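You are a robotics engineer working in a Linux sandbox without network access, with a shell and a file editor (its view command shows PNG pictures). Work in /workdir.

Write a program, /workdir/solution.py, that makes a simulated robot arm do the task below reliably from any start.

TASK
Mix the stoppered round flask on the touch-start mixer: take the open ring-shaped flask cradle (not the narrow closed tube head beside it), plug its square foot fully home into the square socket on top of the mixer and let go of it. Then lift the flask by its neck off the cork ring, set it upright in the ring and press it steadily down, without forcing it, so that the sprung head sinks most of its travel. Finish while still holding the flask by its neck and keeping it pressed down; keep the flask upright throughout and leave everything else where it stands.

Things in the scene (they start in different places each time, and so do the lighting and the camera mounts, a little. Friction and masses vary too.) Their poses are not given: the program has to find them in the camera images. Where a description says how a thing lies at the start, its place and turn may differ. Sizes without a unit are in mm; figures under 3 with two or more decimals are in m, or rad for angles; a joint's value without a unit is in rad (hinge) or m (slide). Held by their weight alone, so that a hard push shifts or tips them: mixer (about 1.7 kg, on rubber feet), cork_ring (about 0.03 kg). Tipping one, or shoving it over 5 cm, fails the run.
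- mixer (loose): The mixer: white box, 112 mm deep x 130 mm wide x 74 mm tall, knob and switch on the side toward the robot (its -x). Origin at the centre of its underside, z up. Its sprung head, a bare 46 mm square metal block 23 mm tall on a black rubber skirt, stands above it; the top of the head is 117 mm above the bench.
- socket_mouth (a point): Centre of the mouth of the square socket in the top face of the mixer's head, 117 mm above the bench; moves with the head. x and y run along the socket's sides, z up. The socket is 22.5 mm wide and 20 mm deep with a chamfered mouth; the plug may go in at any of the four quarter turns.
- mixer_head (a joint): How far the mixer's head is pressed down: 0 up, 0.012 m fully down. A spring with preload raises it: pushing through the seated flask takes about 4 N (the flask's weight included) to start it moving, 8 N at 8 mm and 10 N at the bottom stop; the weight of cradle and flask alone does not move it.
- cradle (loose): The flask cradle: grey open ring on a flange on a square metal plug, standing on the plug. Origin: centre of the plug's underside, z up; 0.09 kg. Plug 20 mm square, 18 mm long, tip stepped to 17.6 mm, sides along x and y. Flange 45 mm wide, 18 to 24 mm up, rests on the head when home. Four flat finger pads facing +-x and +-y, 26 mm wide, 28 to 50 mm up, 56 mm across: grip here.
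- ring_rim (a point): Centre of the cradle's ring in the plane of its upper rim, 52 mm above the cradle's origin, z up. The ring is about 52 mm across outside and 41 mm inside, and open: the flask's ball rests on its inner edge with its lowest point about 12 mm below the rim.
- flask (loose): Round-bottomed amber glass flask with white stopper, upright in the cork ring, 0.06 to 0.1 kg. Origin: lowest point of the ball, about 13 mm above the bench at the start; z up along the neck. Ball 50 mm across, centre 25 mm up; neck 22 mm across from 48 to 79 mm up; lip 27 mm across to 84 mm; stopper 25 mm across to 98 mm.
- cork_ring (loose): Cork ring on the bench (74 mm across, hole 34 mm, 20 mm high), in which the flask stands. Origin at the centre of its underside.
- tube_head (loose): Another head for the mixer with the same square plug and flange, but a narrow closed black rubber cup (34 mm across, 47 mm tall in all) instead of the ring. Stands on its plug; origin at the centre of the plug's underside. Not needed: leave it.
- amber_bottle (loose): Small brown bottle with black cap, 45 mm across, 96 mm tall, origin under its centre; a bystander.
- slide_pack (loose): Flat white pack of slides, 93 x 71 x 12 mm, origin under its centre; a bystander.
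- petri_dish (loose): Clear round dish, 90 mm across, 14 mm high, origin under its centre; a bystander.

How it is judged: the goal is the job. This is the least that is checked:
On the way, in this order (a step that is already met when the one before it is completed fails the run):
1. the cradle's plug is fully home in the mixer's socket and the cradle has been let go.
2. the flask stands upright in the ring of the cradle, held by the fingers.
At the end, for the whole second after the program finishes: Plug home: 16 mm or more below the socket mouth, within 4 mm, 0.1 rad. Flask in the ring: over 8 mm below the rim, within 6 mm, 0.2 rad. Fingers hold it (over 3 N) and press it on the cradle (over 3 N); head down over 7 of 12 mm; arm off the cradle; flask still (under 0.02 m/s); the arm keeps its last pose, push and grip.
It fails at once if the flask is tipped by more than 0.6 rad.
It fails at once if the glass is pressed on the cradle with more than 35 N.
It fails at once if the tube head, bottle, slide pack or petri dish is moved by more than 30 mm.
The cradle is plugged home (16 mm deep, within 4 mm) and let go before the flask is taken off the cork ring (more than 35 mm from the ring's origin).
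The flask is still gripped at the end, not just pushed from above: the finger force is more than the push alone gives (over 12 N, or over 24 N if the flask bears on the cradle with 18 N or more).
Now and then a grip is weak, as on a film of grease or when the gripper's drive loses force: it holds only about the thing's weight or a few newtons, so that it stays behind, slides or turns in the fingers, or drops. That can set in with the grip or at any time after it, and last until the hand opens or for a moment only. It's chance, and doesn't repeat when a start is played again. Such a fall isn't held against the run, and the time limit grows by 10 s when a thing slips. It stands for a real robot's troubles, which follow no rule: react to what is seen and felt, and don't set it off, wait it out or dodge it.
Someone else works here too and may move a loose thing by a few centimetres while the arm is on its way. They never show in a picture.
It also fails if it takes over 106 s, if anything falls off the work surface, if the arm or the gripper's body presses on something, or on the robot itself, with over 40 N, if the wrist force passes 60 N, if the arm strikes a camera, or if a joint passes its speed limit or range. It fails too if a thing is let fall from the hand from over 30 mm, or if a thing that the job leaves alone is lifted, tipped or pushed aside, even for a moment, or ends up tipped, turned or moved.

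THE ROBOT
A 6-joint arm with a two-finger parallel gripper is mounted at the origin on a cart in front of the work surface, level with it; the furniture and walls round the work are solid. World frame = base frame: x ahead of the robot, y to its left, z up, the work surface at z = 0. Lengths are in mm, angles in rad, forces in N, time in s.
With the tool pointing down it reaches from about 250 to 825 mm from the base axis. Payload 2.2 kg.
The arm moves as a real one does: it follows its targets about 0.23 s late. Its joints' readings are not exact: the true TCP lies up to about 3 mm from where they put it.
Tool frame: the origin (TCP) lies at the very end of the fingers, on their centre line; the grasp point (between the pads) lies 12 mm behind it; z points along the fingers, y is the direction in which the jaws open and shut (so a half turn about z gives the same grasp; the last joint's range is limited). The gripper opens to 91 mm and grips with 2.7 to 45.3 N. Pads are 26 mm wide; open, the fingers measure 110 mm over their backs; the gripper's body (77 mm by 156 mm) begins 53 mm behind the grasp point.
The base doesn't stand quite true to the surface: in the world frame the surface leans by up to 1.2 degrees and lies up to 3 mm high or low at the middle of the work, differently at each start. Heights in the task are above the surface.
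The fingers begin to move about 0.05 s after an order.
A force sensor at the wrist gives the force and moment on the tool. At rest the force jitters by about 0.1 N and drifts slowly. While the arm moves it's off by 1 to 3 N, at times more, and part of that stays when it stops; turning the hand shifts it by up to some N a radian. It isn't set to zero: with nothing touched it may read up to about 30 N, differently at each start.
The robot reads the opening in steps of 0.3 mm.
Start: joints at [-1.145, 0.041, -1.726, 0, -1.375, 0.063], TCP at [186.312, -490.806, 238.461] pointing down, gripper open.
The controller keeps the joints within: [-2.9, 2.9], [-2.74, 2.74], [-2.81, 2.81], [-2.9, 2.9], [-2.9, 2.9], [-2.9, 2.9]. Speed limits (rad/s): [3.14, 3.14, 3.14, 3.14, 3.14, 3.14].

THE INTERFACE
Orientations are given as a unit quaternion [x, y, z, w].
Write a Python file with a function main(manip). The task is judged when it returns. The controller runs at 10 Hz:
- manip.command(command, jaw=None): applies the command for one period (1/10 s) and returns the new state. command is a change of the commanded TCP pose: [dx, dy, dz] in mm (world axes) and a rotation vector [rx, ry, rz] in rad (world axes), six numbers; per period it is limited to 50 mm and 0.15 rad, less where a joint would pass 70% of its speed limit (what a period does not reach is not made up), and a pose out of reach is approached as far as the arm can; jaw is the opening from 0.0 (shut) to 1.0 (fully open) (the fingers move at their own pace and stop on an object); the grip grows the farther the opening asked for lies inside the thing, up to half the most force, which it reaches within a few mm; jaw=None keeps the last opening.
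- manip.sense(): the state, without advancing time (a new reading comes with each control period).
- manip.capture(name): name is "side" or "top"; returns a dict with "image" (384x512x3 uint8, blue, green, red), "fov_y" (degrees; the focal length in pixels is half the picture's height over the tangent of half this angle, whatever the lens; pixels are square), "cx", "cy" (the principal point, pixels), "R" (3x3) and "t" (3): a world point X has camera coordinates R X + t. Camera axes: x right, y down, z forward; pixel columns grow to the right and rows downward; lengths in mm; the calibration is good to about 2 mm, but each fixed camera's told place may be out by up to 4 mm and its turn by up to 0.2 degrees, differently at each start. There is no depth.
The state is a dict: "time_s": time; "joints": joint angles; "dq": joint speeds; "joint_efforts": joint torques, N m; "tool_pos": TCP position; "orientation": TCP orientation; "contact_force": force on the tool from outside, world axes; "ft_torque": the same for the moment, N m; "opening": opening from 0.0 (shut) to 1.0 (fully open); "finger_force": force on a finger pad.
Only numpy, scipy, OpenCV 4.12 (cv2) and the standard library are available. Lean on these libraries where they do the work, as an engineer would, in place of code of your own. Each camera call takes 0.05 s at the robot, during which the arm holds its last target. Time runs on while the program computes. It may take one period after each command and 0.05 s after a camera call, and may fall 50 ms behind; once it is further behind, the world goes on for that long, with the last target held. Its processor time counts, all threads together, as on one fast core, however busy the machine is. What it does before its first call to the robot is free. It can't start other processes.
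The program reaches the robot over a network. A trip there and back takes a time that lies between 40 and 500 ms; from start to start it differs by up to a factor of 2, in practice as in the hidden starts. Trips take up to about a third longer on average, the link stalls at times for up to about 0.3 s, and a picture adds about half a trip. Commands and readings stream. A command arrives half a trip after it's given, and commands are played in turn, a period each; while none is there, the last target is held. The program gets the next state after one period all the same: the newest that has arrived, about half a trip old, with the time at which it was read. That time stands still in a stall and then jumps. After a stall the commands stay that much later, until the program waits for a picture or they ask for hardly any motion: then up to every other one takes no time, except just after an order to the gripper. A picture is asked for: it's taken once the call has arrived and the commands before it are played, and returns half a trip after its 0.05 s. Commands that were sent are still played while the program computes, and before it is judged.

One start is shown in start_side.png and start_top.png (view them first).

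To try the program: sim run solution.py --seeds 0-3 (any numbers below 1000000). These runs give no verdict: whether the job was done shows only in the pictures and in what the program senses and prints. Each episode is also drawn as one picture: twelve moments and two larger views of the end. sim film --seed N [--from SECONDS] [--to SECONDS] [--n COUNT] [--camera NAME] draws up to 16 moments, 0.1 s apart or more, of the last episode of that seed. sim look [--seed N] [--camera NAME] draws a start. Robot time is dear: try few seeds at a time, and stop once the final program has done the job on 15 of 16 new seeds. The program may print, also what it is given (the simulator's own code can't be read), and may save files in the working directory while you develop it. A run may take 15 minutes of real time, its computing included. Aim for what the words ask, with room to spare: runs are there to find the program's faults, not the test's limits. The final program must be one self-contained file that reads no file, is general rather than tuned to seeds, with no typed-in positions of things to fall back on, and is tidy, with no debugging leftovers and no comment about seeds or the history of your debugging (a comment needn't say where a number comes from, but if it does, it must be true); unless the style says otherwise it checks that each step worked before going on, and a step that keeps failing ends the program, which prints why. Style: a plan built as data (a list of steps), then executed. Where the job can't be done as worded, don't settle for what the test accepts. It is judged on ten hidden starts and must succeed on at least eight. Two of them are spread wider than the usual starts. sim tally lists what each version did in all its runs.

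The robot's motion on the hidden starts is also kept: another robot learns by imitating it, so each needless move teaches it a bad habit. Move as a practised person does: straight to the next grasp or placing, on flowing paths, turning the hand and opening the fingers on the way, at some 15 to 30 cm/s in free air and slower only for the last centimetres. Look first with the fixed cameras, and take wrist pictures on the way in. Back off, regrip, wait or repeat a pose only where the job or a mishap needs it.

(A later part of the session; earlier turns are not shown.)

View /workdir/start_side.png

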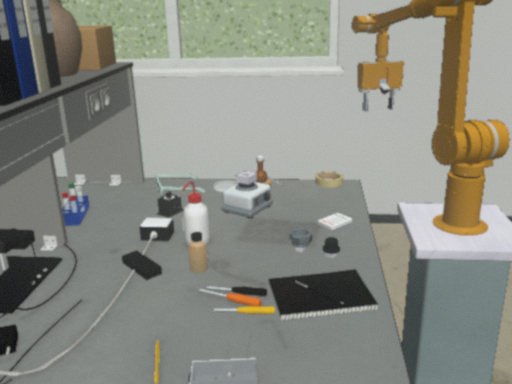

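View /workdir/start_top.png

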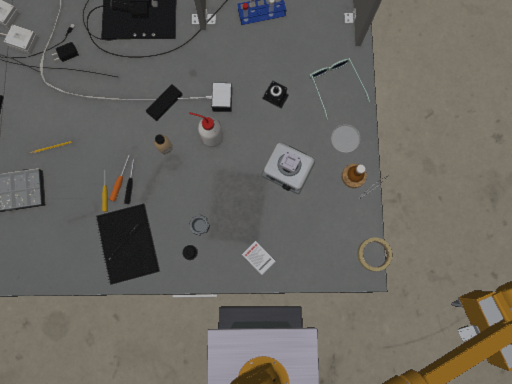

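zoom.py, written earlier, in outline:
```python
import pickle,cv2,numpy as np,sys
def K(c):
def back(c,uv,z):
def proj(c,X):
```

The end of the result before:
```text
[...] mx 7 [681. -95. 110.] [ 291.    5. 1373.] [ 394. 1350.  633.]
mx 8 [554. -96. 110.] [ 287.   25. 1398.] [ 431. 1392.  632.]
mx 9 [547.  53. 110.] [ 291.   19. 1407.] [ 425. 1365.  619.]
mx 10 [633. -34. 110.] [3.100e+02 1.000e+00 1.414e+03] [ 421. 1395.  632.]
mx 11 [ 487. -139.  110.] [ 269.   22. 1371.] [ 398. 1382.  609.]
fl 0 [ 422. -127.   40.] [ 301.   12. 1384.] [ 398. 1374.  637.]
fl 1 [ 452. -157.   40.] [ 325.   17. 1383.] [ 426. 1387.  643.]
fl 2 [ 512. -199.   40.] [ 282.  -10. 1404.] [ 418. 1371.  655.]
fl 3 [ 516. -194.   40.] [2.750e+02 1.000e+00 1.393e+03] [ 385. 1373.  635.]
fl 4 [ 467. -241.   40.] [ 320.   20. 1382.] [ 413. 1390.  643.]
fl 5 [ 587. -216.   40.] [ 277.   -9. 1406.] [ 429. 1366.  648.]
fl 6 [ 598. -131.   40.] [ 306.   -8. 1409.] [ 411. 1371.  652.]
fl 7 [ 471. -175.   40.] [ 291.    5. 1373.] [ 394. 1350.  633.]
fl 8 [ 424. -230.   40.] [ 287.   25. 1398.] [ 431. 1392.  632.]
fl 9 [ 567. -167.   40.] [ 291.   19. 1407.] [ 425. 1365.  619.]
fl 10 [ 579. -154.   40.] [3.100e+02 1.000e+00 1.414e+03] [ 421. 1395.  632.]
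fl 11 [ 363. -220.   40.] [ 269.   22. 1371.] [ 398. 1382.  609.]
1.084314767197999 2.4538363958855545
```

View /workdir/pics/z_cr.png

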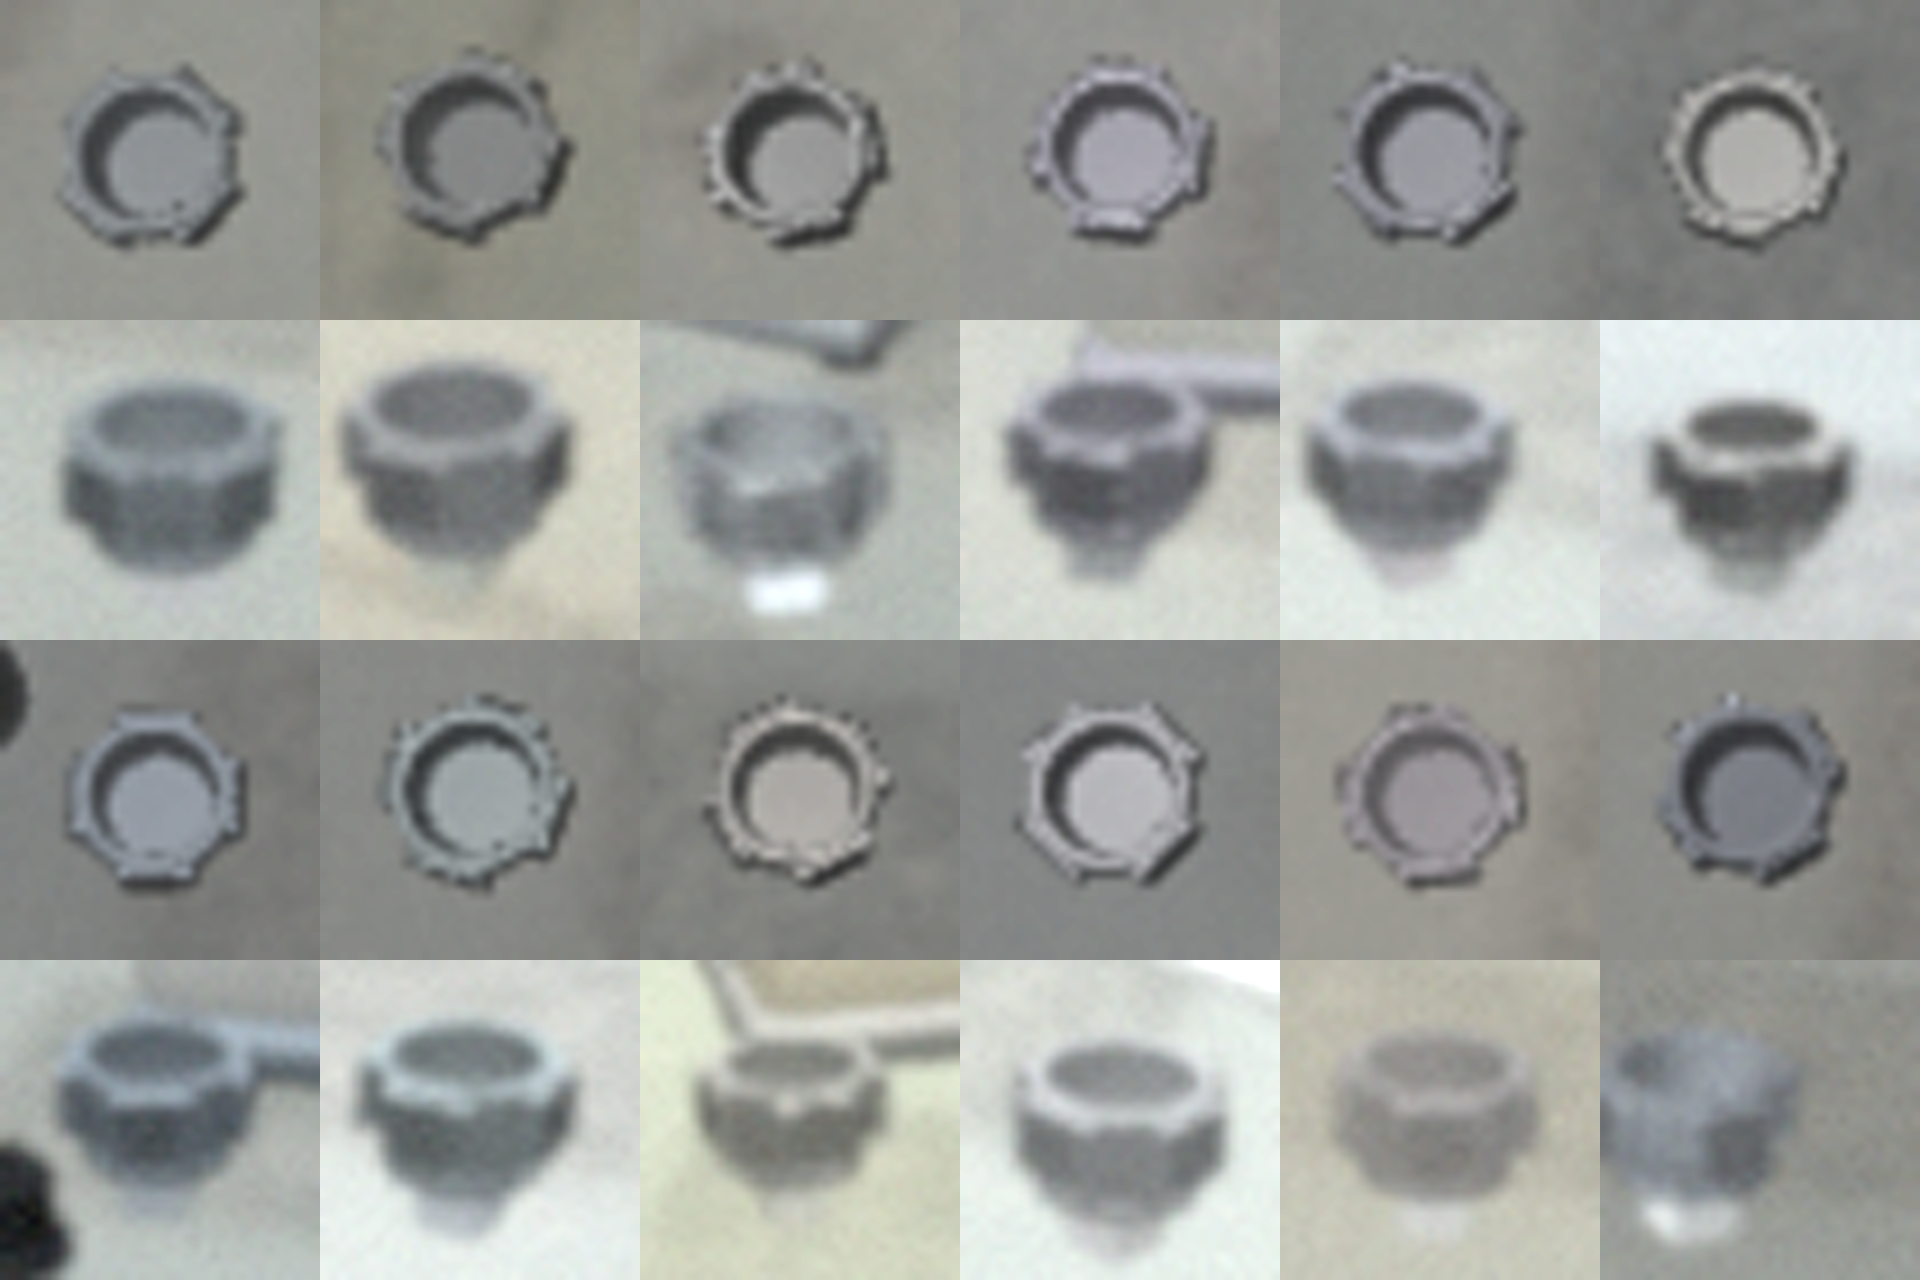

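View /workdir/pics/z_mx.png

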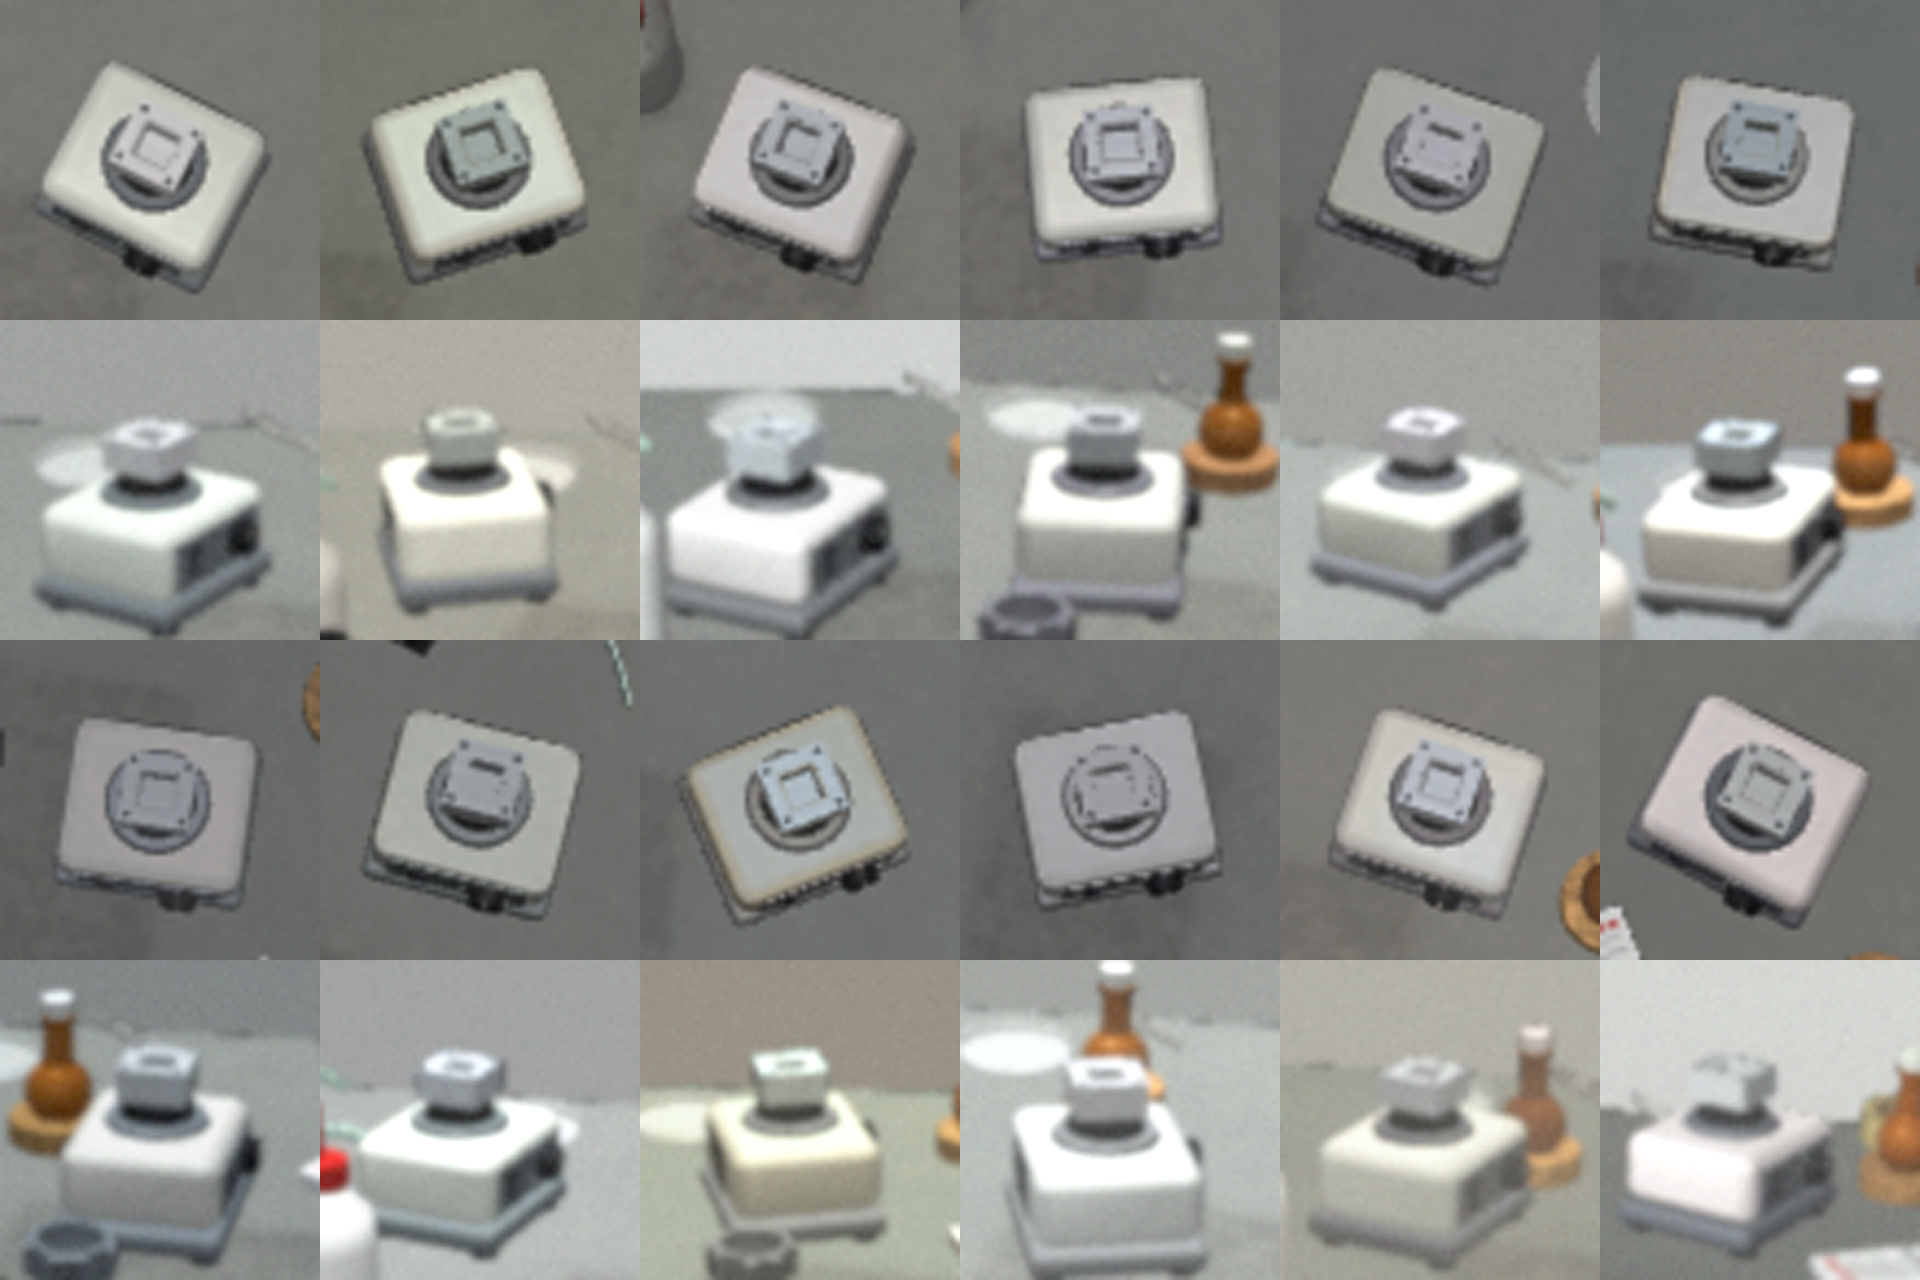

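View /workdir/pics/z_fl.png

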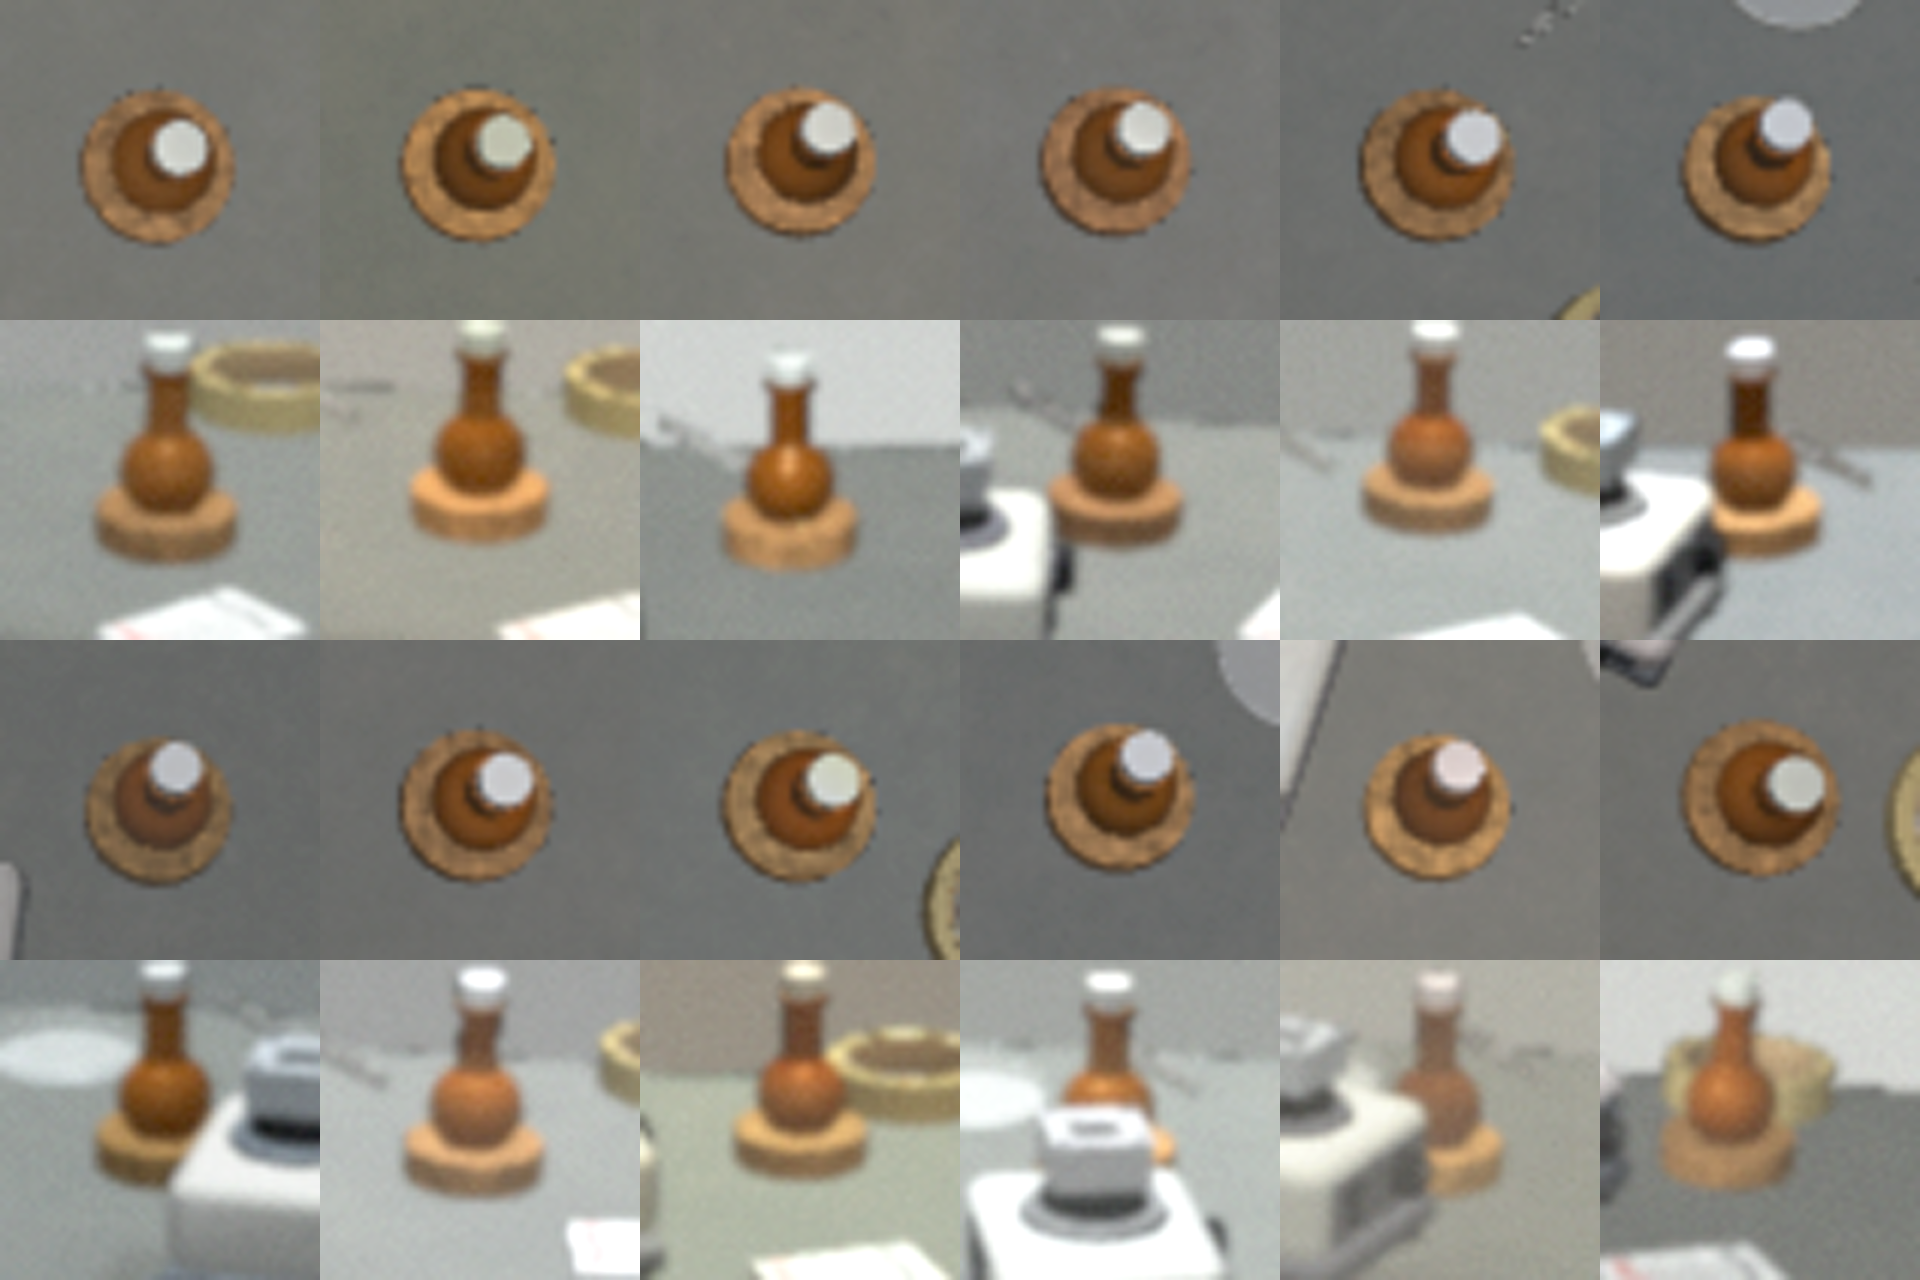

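```bash
cd /workdir; cat > ex1.py <<'E'
import numpy as np, pickle
from scipy.spatial.transform import Rotation as Ro
def main(manip):
    s=manip.sense(); log=[]; shots=[]
    cur=np.r_[s['tool_pos'],-1.208]
    def go(t,jaw=None,v=250,wait=6):
        nonlocal cur
        t=np.array(t,float);d=t-cur;n=int(max(np.linalg.norm(d[:3])/v*15,abs(d[3])/0.09,3));a=cur.copy()
        for i in range(1,n+wait+1):
            u=min(i/n,1);p=a+d*(3*u*u-2*u**3);e=p-cur;cur=p
            log.append((cur.copy(),manip.command([e[0],e[1],e[2],0,0,e[3]],jaw)))
    def shot():
        shots.append(dict(top=manip.capture('top'),side=manip.capture('side'),s=manip.sense(),cmd=cur.copy()))
    shot()
    for t,j in (((517,282,200,0),1),((517,282,100,0.7),.85),((517,282,100,-0.7),.85),((517,200,200,1.57),.62),((616,-23,190,0),.62),((616,-23,190,1.57),.24),((616,-23,190,-1.57),.0),((422,-127,190,0),.6),((422,-127,190,-0.8),1)):
        go(t,j);shot()
    pickle.dump((log,shots),open('data/ex1.pkl','wb'))
E
sim run ex1.py --seeds 0
cat > v1.py <<'E'
from zoom import *
log,shots=pickle.load(open('data/ex1.pkl','rb'))
T=[];S=[]
for h in shots:
    X=h['s']['tool_pos']+[0,0,50]
    for cam,L in (('top',T),('side',S)):
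        uv=proj(h[cam],X);im=crop(h[cam]['image'],uv,55,400)
        p=(proj(h[cam],h['s']['tool_pos'])-np.round(uv)+55.5)*400/111
        cv2.circle(im,tuple(p.astype(int)),3,(0,0,255),-1);L.append(im)
cv2.imwrite('pics/v1.png',np.vstack([np.hstack(T[:5]),np.hstack(S[:5]),np.hstack(T[5:]),np.hstack(S[5:])]))
np.set_printoptions(precision=2,suppress=True,linewidth=200)
for c,s in log[:75]: print(round(s['time_s'],2),c,s['tool_pos'],s['contact_force'],s['ft_torque']*1000,round(s['opening'],3))
for h in shots: print(h['cmd'],h['s']['tool_pos'],Ro(h['s']['orientation']) if 0 else h['s']['orientation']*100,h['s']['joints'],h['s']['contact_force'],h['s']['ft_torque']*1000)
E
python3 v1.py
```

View /workdir/pics/v1.png

```text
seed 0: ran (33.49 s)
  peaks (forces smoothed over 0.04 s; joint_speed as a share of its limit): {'wrist_N': 0.8, 'joint_speed': 0.49}
seed 0 drawn, picture: /workdir/pics/film_15_0.png
1 run
0.72 [ 186.58 -489.52  237.6    -1.21] [ 186.19 -490.43  237.64] [  3.32   6.45 -10.65] [205.47 -15.25  65.22] 0.998
0.8 [ 187.73 -486.82  237.47   -1.2 ] [ 186.19 -490.43  237.64] [  3.19   6.46 -10.48] [212.88  -2.61  72.03] 0.998
0.88 [ 189.62 -482.42  237.25   -1.2 ] [ 186.19 -490.43  237.64] [  3.27   6.43 -10.68] [202.34  -8.87  37.7 ] 0.998
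1.02 [ 192.2  -476.39  236.96   -1.19] [ 186.19 -490.43  237.64] [  3.23   6.26 -10.81] [214.04 -16.82  64.44] 0.998
1.12 [ 195.45 -468.8   236.59   -1.17] [ 186.36 -490.36  237.87] [  3.16   6.42 -11.05] [196.32  -0.67  45.6 ] 0.998
1.2 [ 199.34 -459.73  236.15   -1.16] [ 187.26 -489.34  238.78] [  3.55   6.59 -10.87] [194.1   -7.47  45.76] 0.998
1.32 [ 203.82 -449.25  235.64   -1.14] [ 189.15 -484.25  238.58] [  2.57   6.32 -11.08] [212.14   8.01  50.76] 0.998
1.39 [ 208.88 -437.44  235.06   -1.13] [ 190.88 -479.7   238.21] [  2.97   6.74 -11.08] [203.83   0.99  62.81] 0.998
1.49 [ 214.48 -424.36  234.43   -1.1 ] [ 193.79 -472.48  237.8 ] [  3.25   6.58 -10.77] [205.19   4.06  70.16] 0.998
1.59 [ 220.59 -410.1   233.73   -1.08] [ 197.57 -464.41  237.39] [  2.83   6.77 -10.49] [207.11  -5.65  50.33] 0.998
1.73 [ 227.18 -394.72  232.98   -1.06] [ 203.38 -451.31  236.75] [  3.16   6.86 -11.05] [211.18  21.68  57.41] 0.998
1.82 [ 234.21 -378.31  232.18   -1.03] [ 208.28 -440.08  236.23] [  3.02   6.76 -10.6 ] [217.93  -8.07  57.62] 0.998
1.89 [ 241.65 -360.94  231.33   -1.01] [ 211.36 -432.96  235.91] [  3.46   6.5  -10.58] [207.06 -12.1   53.94] 0.998
2.02 [ 249.47 -342.67  230.44   -0.98] [ 218.28 -417.25  235.09] [  3.05   6.56 -11.14] [183.06   5.79  52.34] 0.998
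2.11 [ 257.64 -323.59  229.51   -0.95] [ 223.39 -405.8   234.51] [  2.51   6.56 -10.62] [191.57  21.31  48.03] 0.998
2.19 [ 266.13 -303.76  228.55   -0.92] [ 229.04 -393.4   233.92] [  1.94   6.43 -10.96] [189.72   9.47  37.79] 0.998
2.32 [ 274.91 -283.27  227.55   -0.88] [ 238.32 -373.42  232.99] [ 2.01  7.26 -9.79] [185.37  24.17  61.27] 0.998
2.39 [ 283.94 -262.19  226.52   -0.85] [ 244.3  -360.75  232.38] [  1.94   5.93 -11.31] [180.68  22.19  47.64] 0.998
2.51 [ 293.19 -240.58  225.47   -0.82] [ 253.86 -339.72  231.36] [  1.31   5.88 -11.42] [195.79  42.07  47.31] 0.998
2.61 [ 302.63 -218.54  224.39   -0.78] [ 262.17 -320.49  230.43] [  1.83   6.13 -11.1 ] [194.06  23.    68.08] 0.998
2.67 [ 312.24 -196.12  223.3    -0.75] [ 267.89 -307.28  229.79] [  2.09   6.66 -11.16] [176.02  53.08  65.17] 0.998
2.79 [ 321.96 -173.4   222.19   -0.71] [ 278.2  -283.44  228.62] [  2.02   6.69 -11.5 ] [185.89  45.78  59.96] 0.998
2.89 [ 331.79 -150.46  221.08   -0.68] [ 287.31 -262.37  227.57] [  1.45   5.4  -10.31] [180.57  45.48  50.21] 0.998
3.02 [ 341.67 -127.38  219.95   -0.64] [ 298.98 -235.31  226.23] [ 0.71  4.76 -9.7 ] [169.88  52.38  27.62] 0.998
3.1 [ 351.59 -104.22  218.82   -0.6 ] [ 306.91 -216.9   225.31] [  1.85   7.26 -10.36] [158.26  34.59  45.9 ] 0.998
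3.23 [361.51 -81.06 217.69  -0.57] [ 318.97 -188.83  223.92] [  0.9    5.23 -10.5 ] [165.13  50.64  52.88] 0.998
3.32 [371.4  -57.97 216.57  -0.53] [ 327.82 -167.93  222.89] [  1.6    4.82 -10.87] [164.31  68.75  45.  ] 0.998
3.41 [381.22 -35.03 215.45  -0.5 ] [ 336.38 -146.77  221.86] [ -0.1    5.77 -10.41] [166.79  59.08  47.46] 0.998
3.52 [390.95 -12.32 214.34  -0.46] [ 345.98 -121.55  221.46] [  1.06   6.55 -11.4 ] [144.71  60.8   42.5 ] 0.998
3.61 [400.55  10.1  213.25  -0.43] [ 353.2  -100.1   219.99] [  0.23   6.53 -11.87] [145.    57.32  48.21] 0.998
3.72 [410.    32.15 212.18  -0.39] [361.23 -74.98 215.67] [ -0.47   5.68 -11.05] [132.86  89.92  17.52] 0.998
3.81 [419.25  53.76 211.12  -0.36] [369.51 -54.17 213.94] [  0.4    5.66 -11.29] [140.09  73.55  48.7 ] 0.998
3.88 [428.28  74.84 210.1   -0.32] [376.81 -37.28 213.27] [  0.56   5.71 -10.88] [122.72  59.08  32.78] 0.998
4.03 [437.05  95.33 209.1   -0.29] [390.36  -5.68 211.95] [ -0.75   6.41 -10.61] [112.02  61.97  21.53] 0.998
4.11 [445.54 115.15 208.13  -0.26] [398.19  12.65 211.16] [  0.1    5.41 -10.32] [114.43  69.54  41.03] 0.998
4.22 [453.72 134.24 207.2   -0.23] [408.96  37.89 210.08] [ -0.4    4.57 -10.37] [124.32  67.12  40.18] 0.998
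4.32 [461.54 152.5  206.31  -0.2 ] [417.25  57.31 209.25] [ -0.63   5.54 -10.68] [124.23  82.75  37.09] 0.998
4.42 [468.98 169.88 205.46  -0.18] [426.08  78.   208.36] [ -1.67   5.73 -10.57] [99.82 82.62 48.11] 0.998
4.52 [476.01 186.29 204.66  -0.15] [434.67  98.12 207.5 ] [ -0.8    5.38 -11.31] [123.43  93.42  40.76] 0.998
4.62 [482.6  201.67 203.92  -0.13] [442.97 117.57 206.66] [ -1.     4.76 -10.79] [108.09  76.64  49.12] 0.998
4.72 [488.7  215.93 203.22  -0.1 ] [451.62 137.81 205.77] [ -0.96   5.03 -10.77] [96.26 85.4  29.87] 0.998
4.82 [494.3  229.   202.58  -0.08] [458.61 154.19 205.05] [ -1.12   4.75 -11.16] [84.54 79.96  9.83] 0.998
4.92 [499.36 240.82 202.01  -0.06] [466.46 172.58 204.22] [ -1.12   5.   -10.31] [94.61 74.9  25.88] 0.998
5.01 [503.85 251.3  201.5   -0.05] [472.17 185.94 203.62] [ -0.71   4.33 -10.74] [72.75 62.6  19.18] 0.998
5.11 [507.74 260.37 201.05  -0.03] [478.83 201.13 203.05] [ -2.47   4.47 -11.47] [77.53 93.88 42.03] 0.998
5.22 [510.99 267.96 200.68  -0.02] [487.78 218.2  203.21] [ -0.71   3.87 -10.73] [69.81 77.73 27.72] 0.998
5.32 [513.57 273.99 200.39  -0.01] [494.2  230.42 203.03] [ -1.33   4.42 -11.56] [79.17 79.14 30.74] 0.998
5.4 [515.45 278.39 200.18  -0.01] [499.22 240.43 202.62] [ -2.13   5.04 -11.63] [67.99 93.22 20.29] 0.998
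5.5 [516.61 281.09 200.04  -0.  ] [504.4  251.1  202.12] [ -2.24   4.04 -10.78] [65.33 70.21 33.58] 0.998
5.61 [517. 282. 200.   0.] [509.11 260.98 201.7 ] [ -1.62   4.73 -10.51] [69.47 94.67 24.83] 0.998
5.72 [517. 282. 200.   0.] [512.05 268.53 201.36] [ -1.48   3.85 -10.45] [65.95 72.69 12.21] 0.998
5.83 [517. 282. 200.   0.] [514.35 274.3  201.1 ] [ -1.63   4.01 -10.66] [72.99 85.22 26.73] 0.998
5.92 [517. 282. 200.   0.] [515.78 277.93 200.94] [ -1.45   4.24 -10.3 ] [62.7  80.68 26.93] 0.998
6.03 [517. 282. 200.   0.] [516.57 279.98 200.85] [ -1.78   4.49 -10.55] [ 69.68 103.59  12.58] 0.998
6.12 [517. 282. 200.   0.] [516.91 280.89 200.85] [ -1.86   4.35 -10.83] [55.78 88.22 34.54] 0.998
6.21 [517. 282. 200.   0.] [517.03 281.24 200.87] [ -1.89   4.15 -10.82] [63.96 76.09 43.49] 0.998
7.07 [517.   282.   194.46   0.04] [517.11 281.64 200.81] [ -1.81   4.23 -10.75] [51.16 73.44 22.32] 0.998
7.15 [517.   282.   180.17   0.14] [517.11 281.65 200.81] [ -1.92   4.2  -10.93] [68.99 72.87 25.78] 0.998
7.26 [517.   282.   160.64   0.28] [517.11 281.65 200.81] [ -1.94   4.19 -10.75] [61.42 94.36 44.57] 0.995
7.37 [517.   282.   139.36   0.42] [517.08 281.63 200.39] [ -1.81   4.24 -10.58] [61.18 85.66 25.4 ] 0.898
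7.46 [517.   282.   119.83   0.56] [518.29 282.37 198.64] [ -2.25   4.57 -10.16] [36.82 93.47 27.54] 0.857
7.56 [517.   282.   105.54   0.66] [520.35 283.65 190.66] [ -1.66   4.1  -10.3 ] [25.91 79.59  8.26] 0.851
7.65 [517.  282.  100.    0.7] [520.56 283.78 176.5 ] [ -3.11   2.77 -10.57] [18.32 75.33 11.61] 0.851
7.77 [517.  282.  100.    0.7] [520.56 283.78 154.73] [ -3.     2.97 -10.63] [19.58 62.22 15.69] 0.851
7.86 [517.  282.  100.    0.7] [520.4  283.68 138.14] [-1.91  2.11 -9.96] [-8.55 47.47 34.08] 0.851
7.91 [517.  282.  100.    0.7] [520.3  283.63 130.08] [ -2.78   2.96 -10.2 ] [-13.32  61.75  14.12] 0.851
8.03 [517.  282.  100.    0.7] [519.97 283.42 116.06] [ -2.6    1.31 -11.8 ] [-51.68  47.99  30.04] 0.851
8.15 [517.  282.  100.    0.7] [519.97 283.4  109.15] [ -2.93   0.81 -10.74] [-57.3   32.74  40.25] 0.851
8.25 [517.  282.  100.    0.7] [519.6  283.18 106.11] [ -2.42   0.59 -10.55] [-31.35  53.58  16.58] 0.851
9.08 [517.   282.   100.     0.68] [517.13 281.65 100.86] [ -2.65   0.87 -10.65] [-40.76  50.43  17.36] 0.851
9.15 [517.   282.   100.     0.63] [517.12 281.65 100.84] [ -2.49   0.79 -10.65] [-21.04  47.19  28.6 ] 0.851
9.28 [517.   282.   100.     0.55] [517.11 281.65 100.83] [ -2.5    0.99 -10.52] [-50.79  56.71  11.54] 0.851
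9.35 [517.   282.   100.     0.45] [517.11 281.65 100.82] [ -2.24   0.83 -10.74] [-44.06  47.63  17.42] 0.851
9.45 [517.   282.   100.     0.34] [517.11 281.64 100.82] [ -2.49   1.01 -10.52] [-60.64  43.7   19.41] 0.851
9.57 [517.   282.   100.     0.21] [517.11 281.64 100.82] [ -2.32   1.19 -10.75] [-29.13  44.77  37.92] 0.851
[ 186.19 -490.43  237.65   -1.21] [ 186.19 -490.43  237.64] [ 82.31 -56.79  -0.07  -0.05] [-1.15  0.04 -1.73  0.   -1.37  0.06] [  3.31   6.28 -10.65] [197.74  -7.52  59.94]
[517. 282. 200.   0.] [517.11 281.64 200.81] [100.    -0.    -0.01  -0.  ] [ 0.55  0.22 -1.6   0.   -1.32  0.55] [ -1.85   4.29 -10.85] [59.8  79.64 42.91]
[517.  282.  100.    0.7] [517.15 281.66 100.91] [93.94 34.29 -0.   -0.  ] [ 0.55  0.31 -1.7   0.   -1.13 -0.15] [ -2.66   0.95 -10.65] [-39.67  43.01   9.24]
[517.  282.  100.   -0.7] [517.11 281.65 100.82] [ 93.94 -34.29  -0.01   0.  ] [ 0.55  0.31 -1.7   0.   -1.13  1.25] [  0.64   6.19 -10.81] [147.35  67.91  57.57]
[517.   200.   200.     1.57] [517.1  199.65 200.77] [70.74 70.68  0.   -0.01] [ 0.43  0.14 -1.7   0.   -1.31 -1.14] [ -0.15  -2.55 -10.66] [-99.99 -84.78  21.98]
[616. -23. 190.   0.] [616.13 -23.57 190.84] [100.     0.01  -0.01   0.04] [ 0.02  0.3  -1.53 -0.   -1.31  0.02] [ -1.89   4.3  -10.61] [ 38.08 108.72  19.14]
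[616.   -23.   190.     1.57] [616.13 -23.58 190.84] [70.74 70.69 -0.03  0.02] [ 0.02  0.3  -1.53 -0.   -1.31 -1.55] [ -0.11  -2.41 -10.48] [-49.92 -85.41  24.38]
[616.   -23.   190.    -1.57] [616.12 -23.29 190.8 ] [ 70.74 -70.68  -0.01  -0.01] [ 0.02  0.3  -1.53  0.   -1.31  1.59] [  5.02   5.81 -10.5 ] [230.73 -63.61  67.03]
[ 422. -127.  190.    0.] [ 422.18 -127.28  190.82] [100.    -0.     0.    -0.01] [-0.22 -0.15 -2.    0.   -1.29 -0.22] [ -1.82   4.36 -10.68] [56.56 74.6  19.36]
[ 422.  -127.   190.    -0.8] [ 422.15 -127.28  190.81] [ 92.11 -38.94  -0.01  -0.01] [-0.22 -0.15 -2.    0.   -1.29  0.58] [  1.51   6.51 -10.74] [174.09  46.35  57.04]
```

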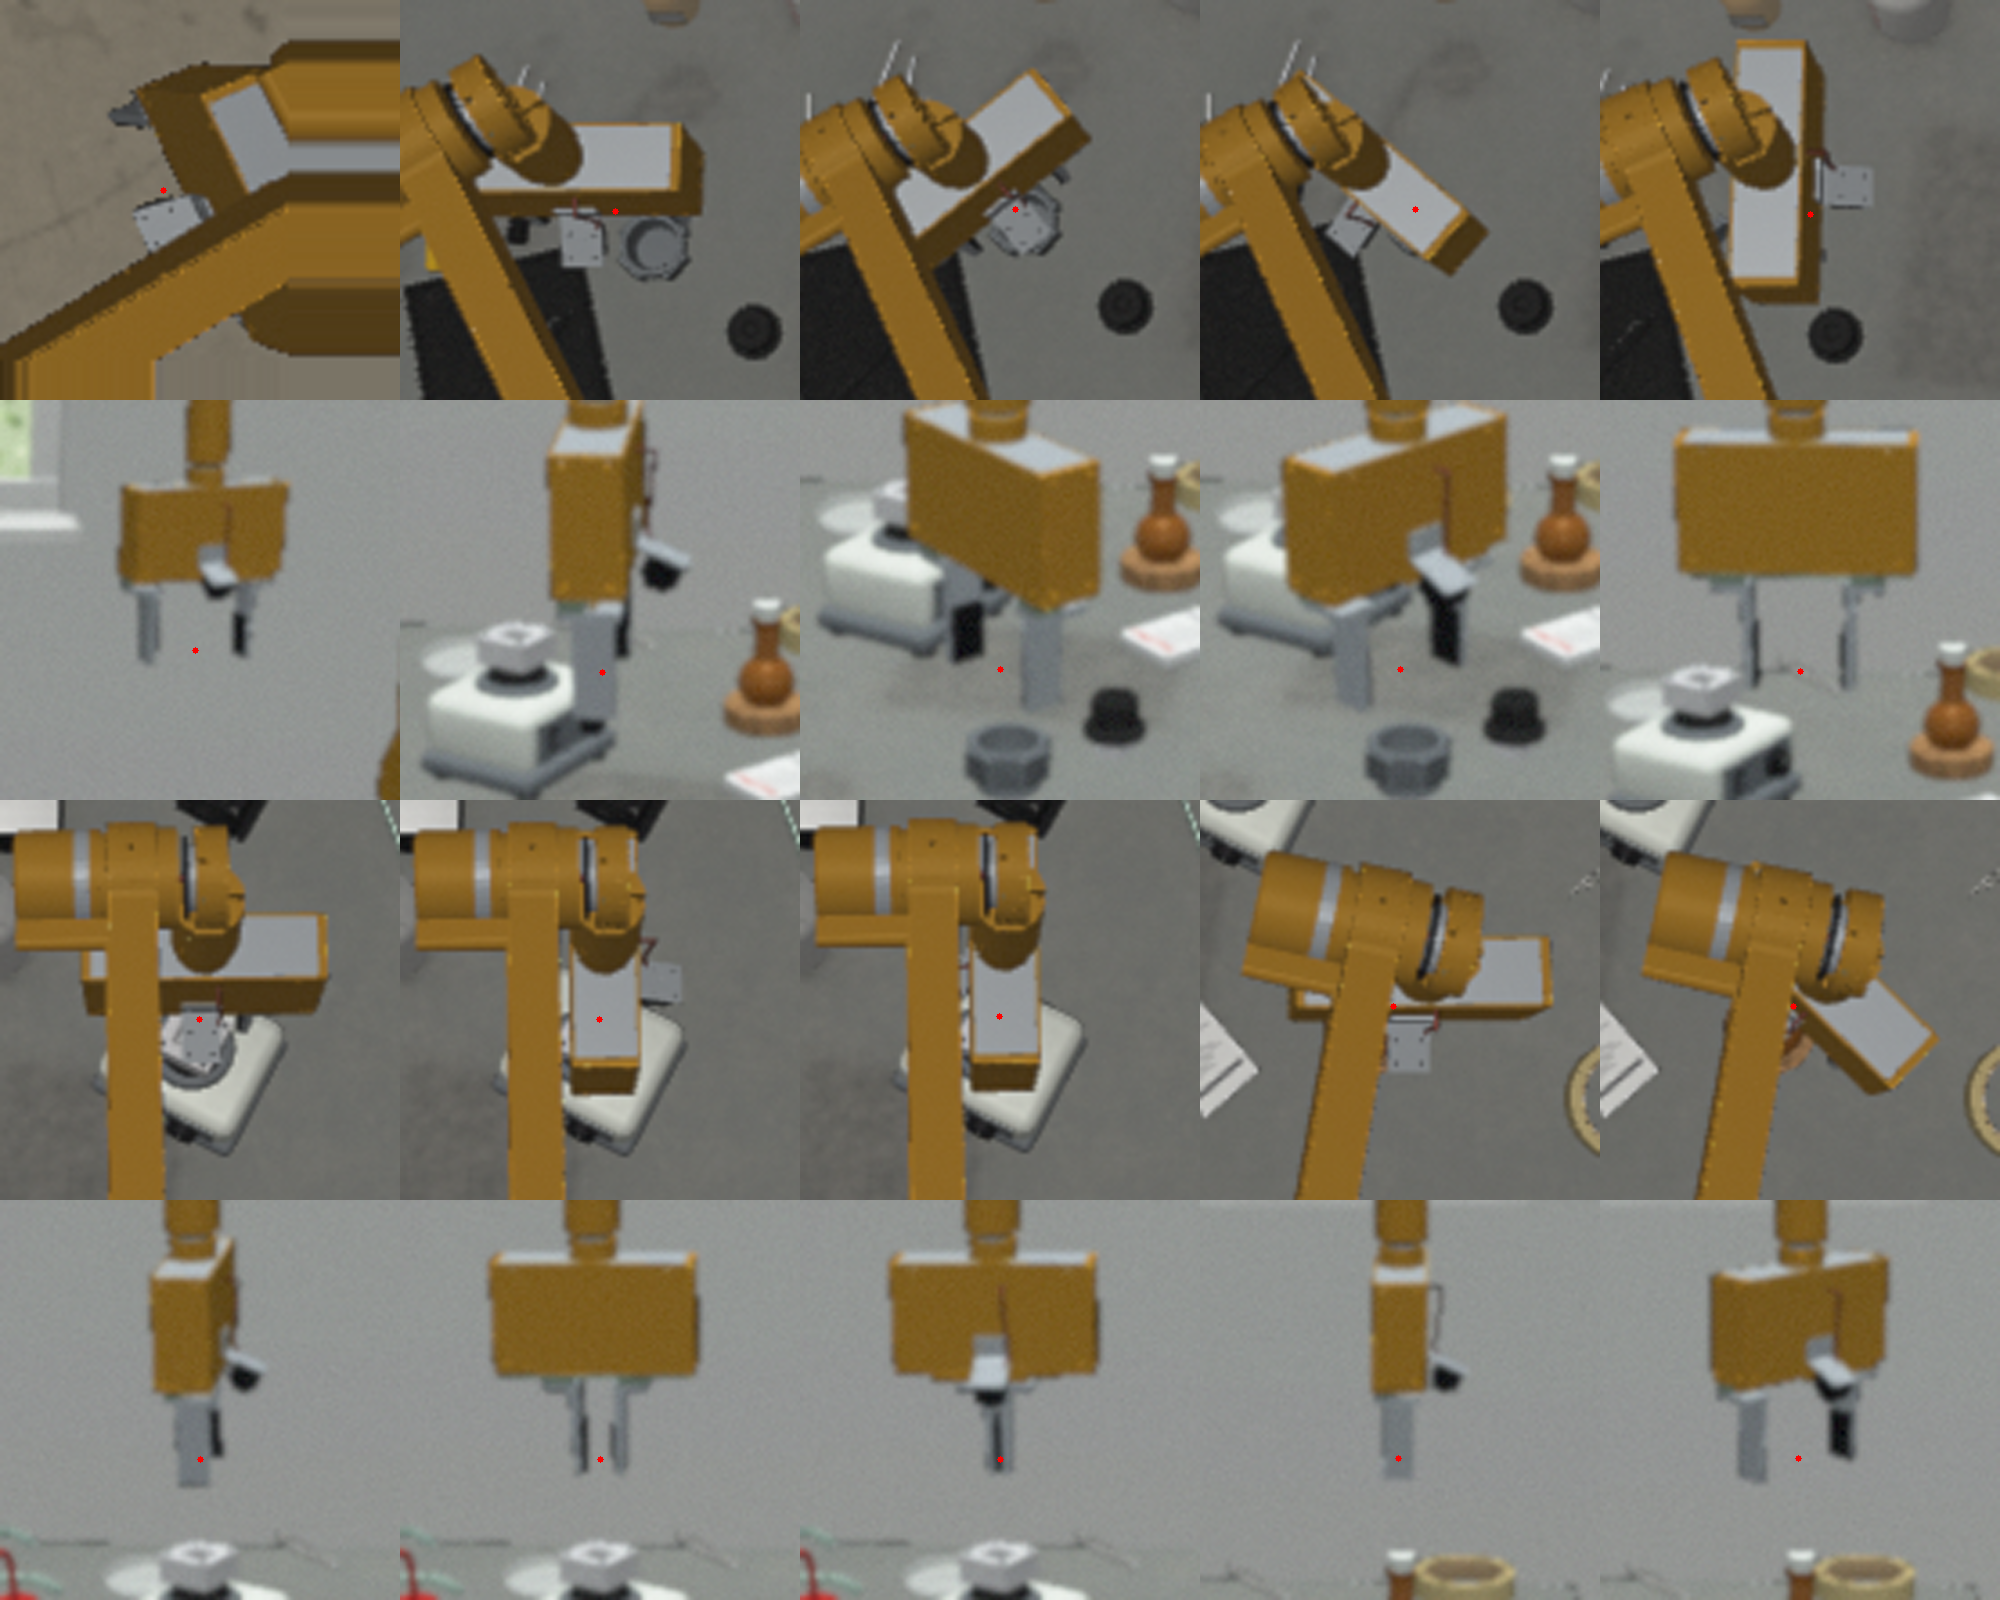

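```bash
cd /workdir; cat > ex2.py <<'E'
import numpy as np, pickle
def main(manip):
    s=manip.sense(); log=[]; shots=[]
    cur=np.r_[s['tool_pos'],-1.208]
    def go(t,jaw=None,v=250,wait=6):
        nonlocal cur
        t=np.array(t,float);d=t-cur;n=int(max(np.linalg.norm(d[:3])/v*15,abs(d[3])/0.09,1));a=cur.copy()
        for i in range(1,n+wait+1):
            u=min(i/n,1);p=a+d*(3*u*u-2*u**3);e=p-cur;cur=p
            log.append((cur.copy(),jaw,manip.command([e[0],e[1],e[2],0,0,e[3]],jaw)))
    def shot():
        shots.append(dict(top=manip.capture('top'),side=manip.capture('side'),s=manip.sense(),cmd=cur.copy()))
        s=manip.sense();print(cur,s['tool_pos'].round(1),s['opening']*91,s['finger_force'],s['contact_force'].round(1))
    x,y=419,-124
    go((x,y,150,-1.57),.6);shot()
    for z in (100,84,76,68,63):
        go((x,y,z,-1.57),.6,v=80,wait=3);go(cur,0.1,wait=8);shot();go(cur,.6,wait=3)
    pickle.dump((log,shots),open('data/ex2.pkl','wb'))
E
sim run ex2.py --seeds 0; ls pics
```

```text
seed 0: ran (18.64 s)
  peaks (forces smoothed over 0.04 s; joint_speed as a share of its limit): {'wrist_N': 1.06, 'joint_speed': 0.25}
  printed:
    [ 419.   -124.    150.     -1.57] [ 419.1 -124.4  150.8] 54.45451160753395 0.0 [  4.8   5.8 -10.7]
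    [ 419.   -124.    100.     -1.57] [ 419.2 -124.4  100.9] 23.556165133596146 22.650029552460182 [ 4.5  5.7 -9.7]
    [ 419.   -124.     84.     -1.57] [ 419.1 -124.4   84.9] 25.69763469119579 22.655972242355347 [  4.9   5.9 -10.1]
    [ 419.   -124.     76.     -1.57] [ 419.1 -124.4   76.8] 25.69763469119579 22.64972448348999 [  4.9   5.8 -10.1]
    [ 419.   -124.     68.     -1.57] [ 419.1 -124.4   68.8] 24.779862023653088 22.650007009506226 [  5.1   5.7 -10.1]
    [ 419.   -124.     63.     -1.57] [ 419.1 -124.4   63.8] 24.779862023653088 22.649979293346405 [  5.    5.9 -10.3]
seed 0 drawn, picture: /workdir/pics/film_16_0.png
1 run
all_side.png
all_top.png
film_15_0.png
film_16_0.png
look_1.png
look_2.png
v1.png
z_cr.png
z_fl.png
z_mx.png
```

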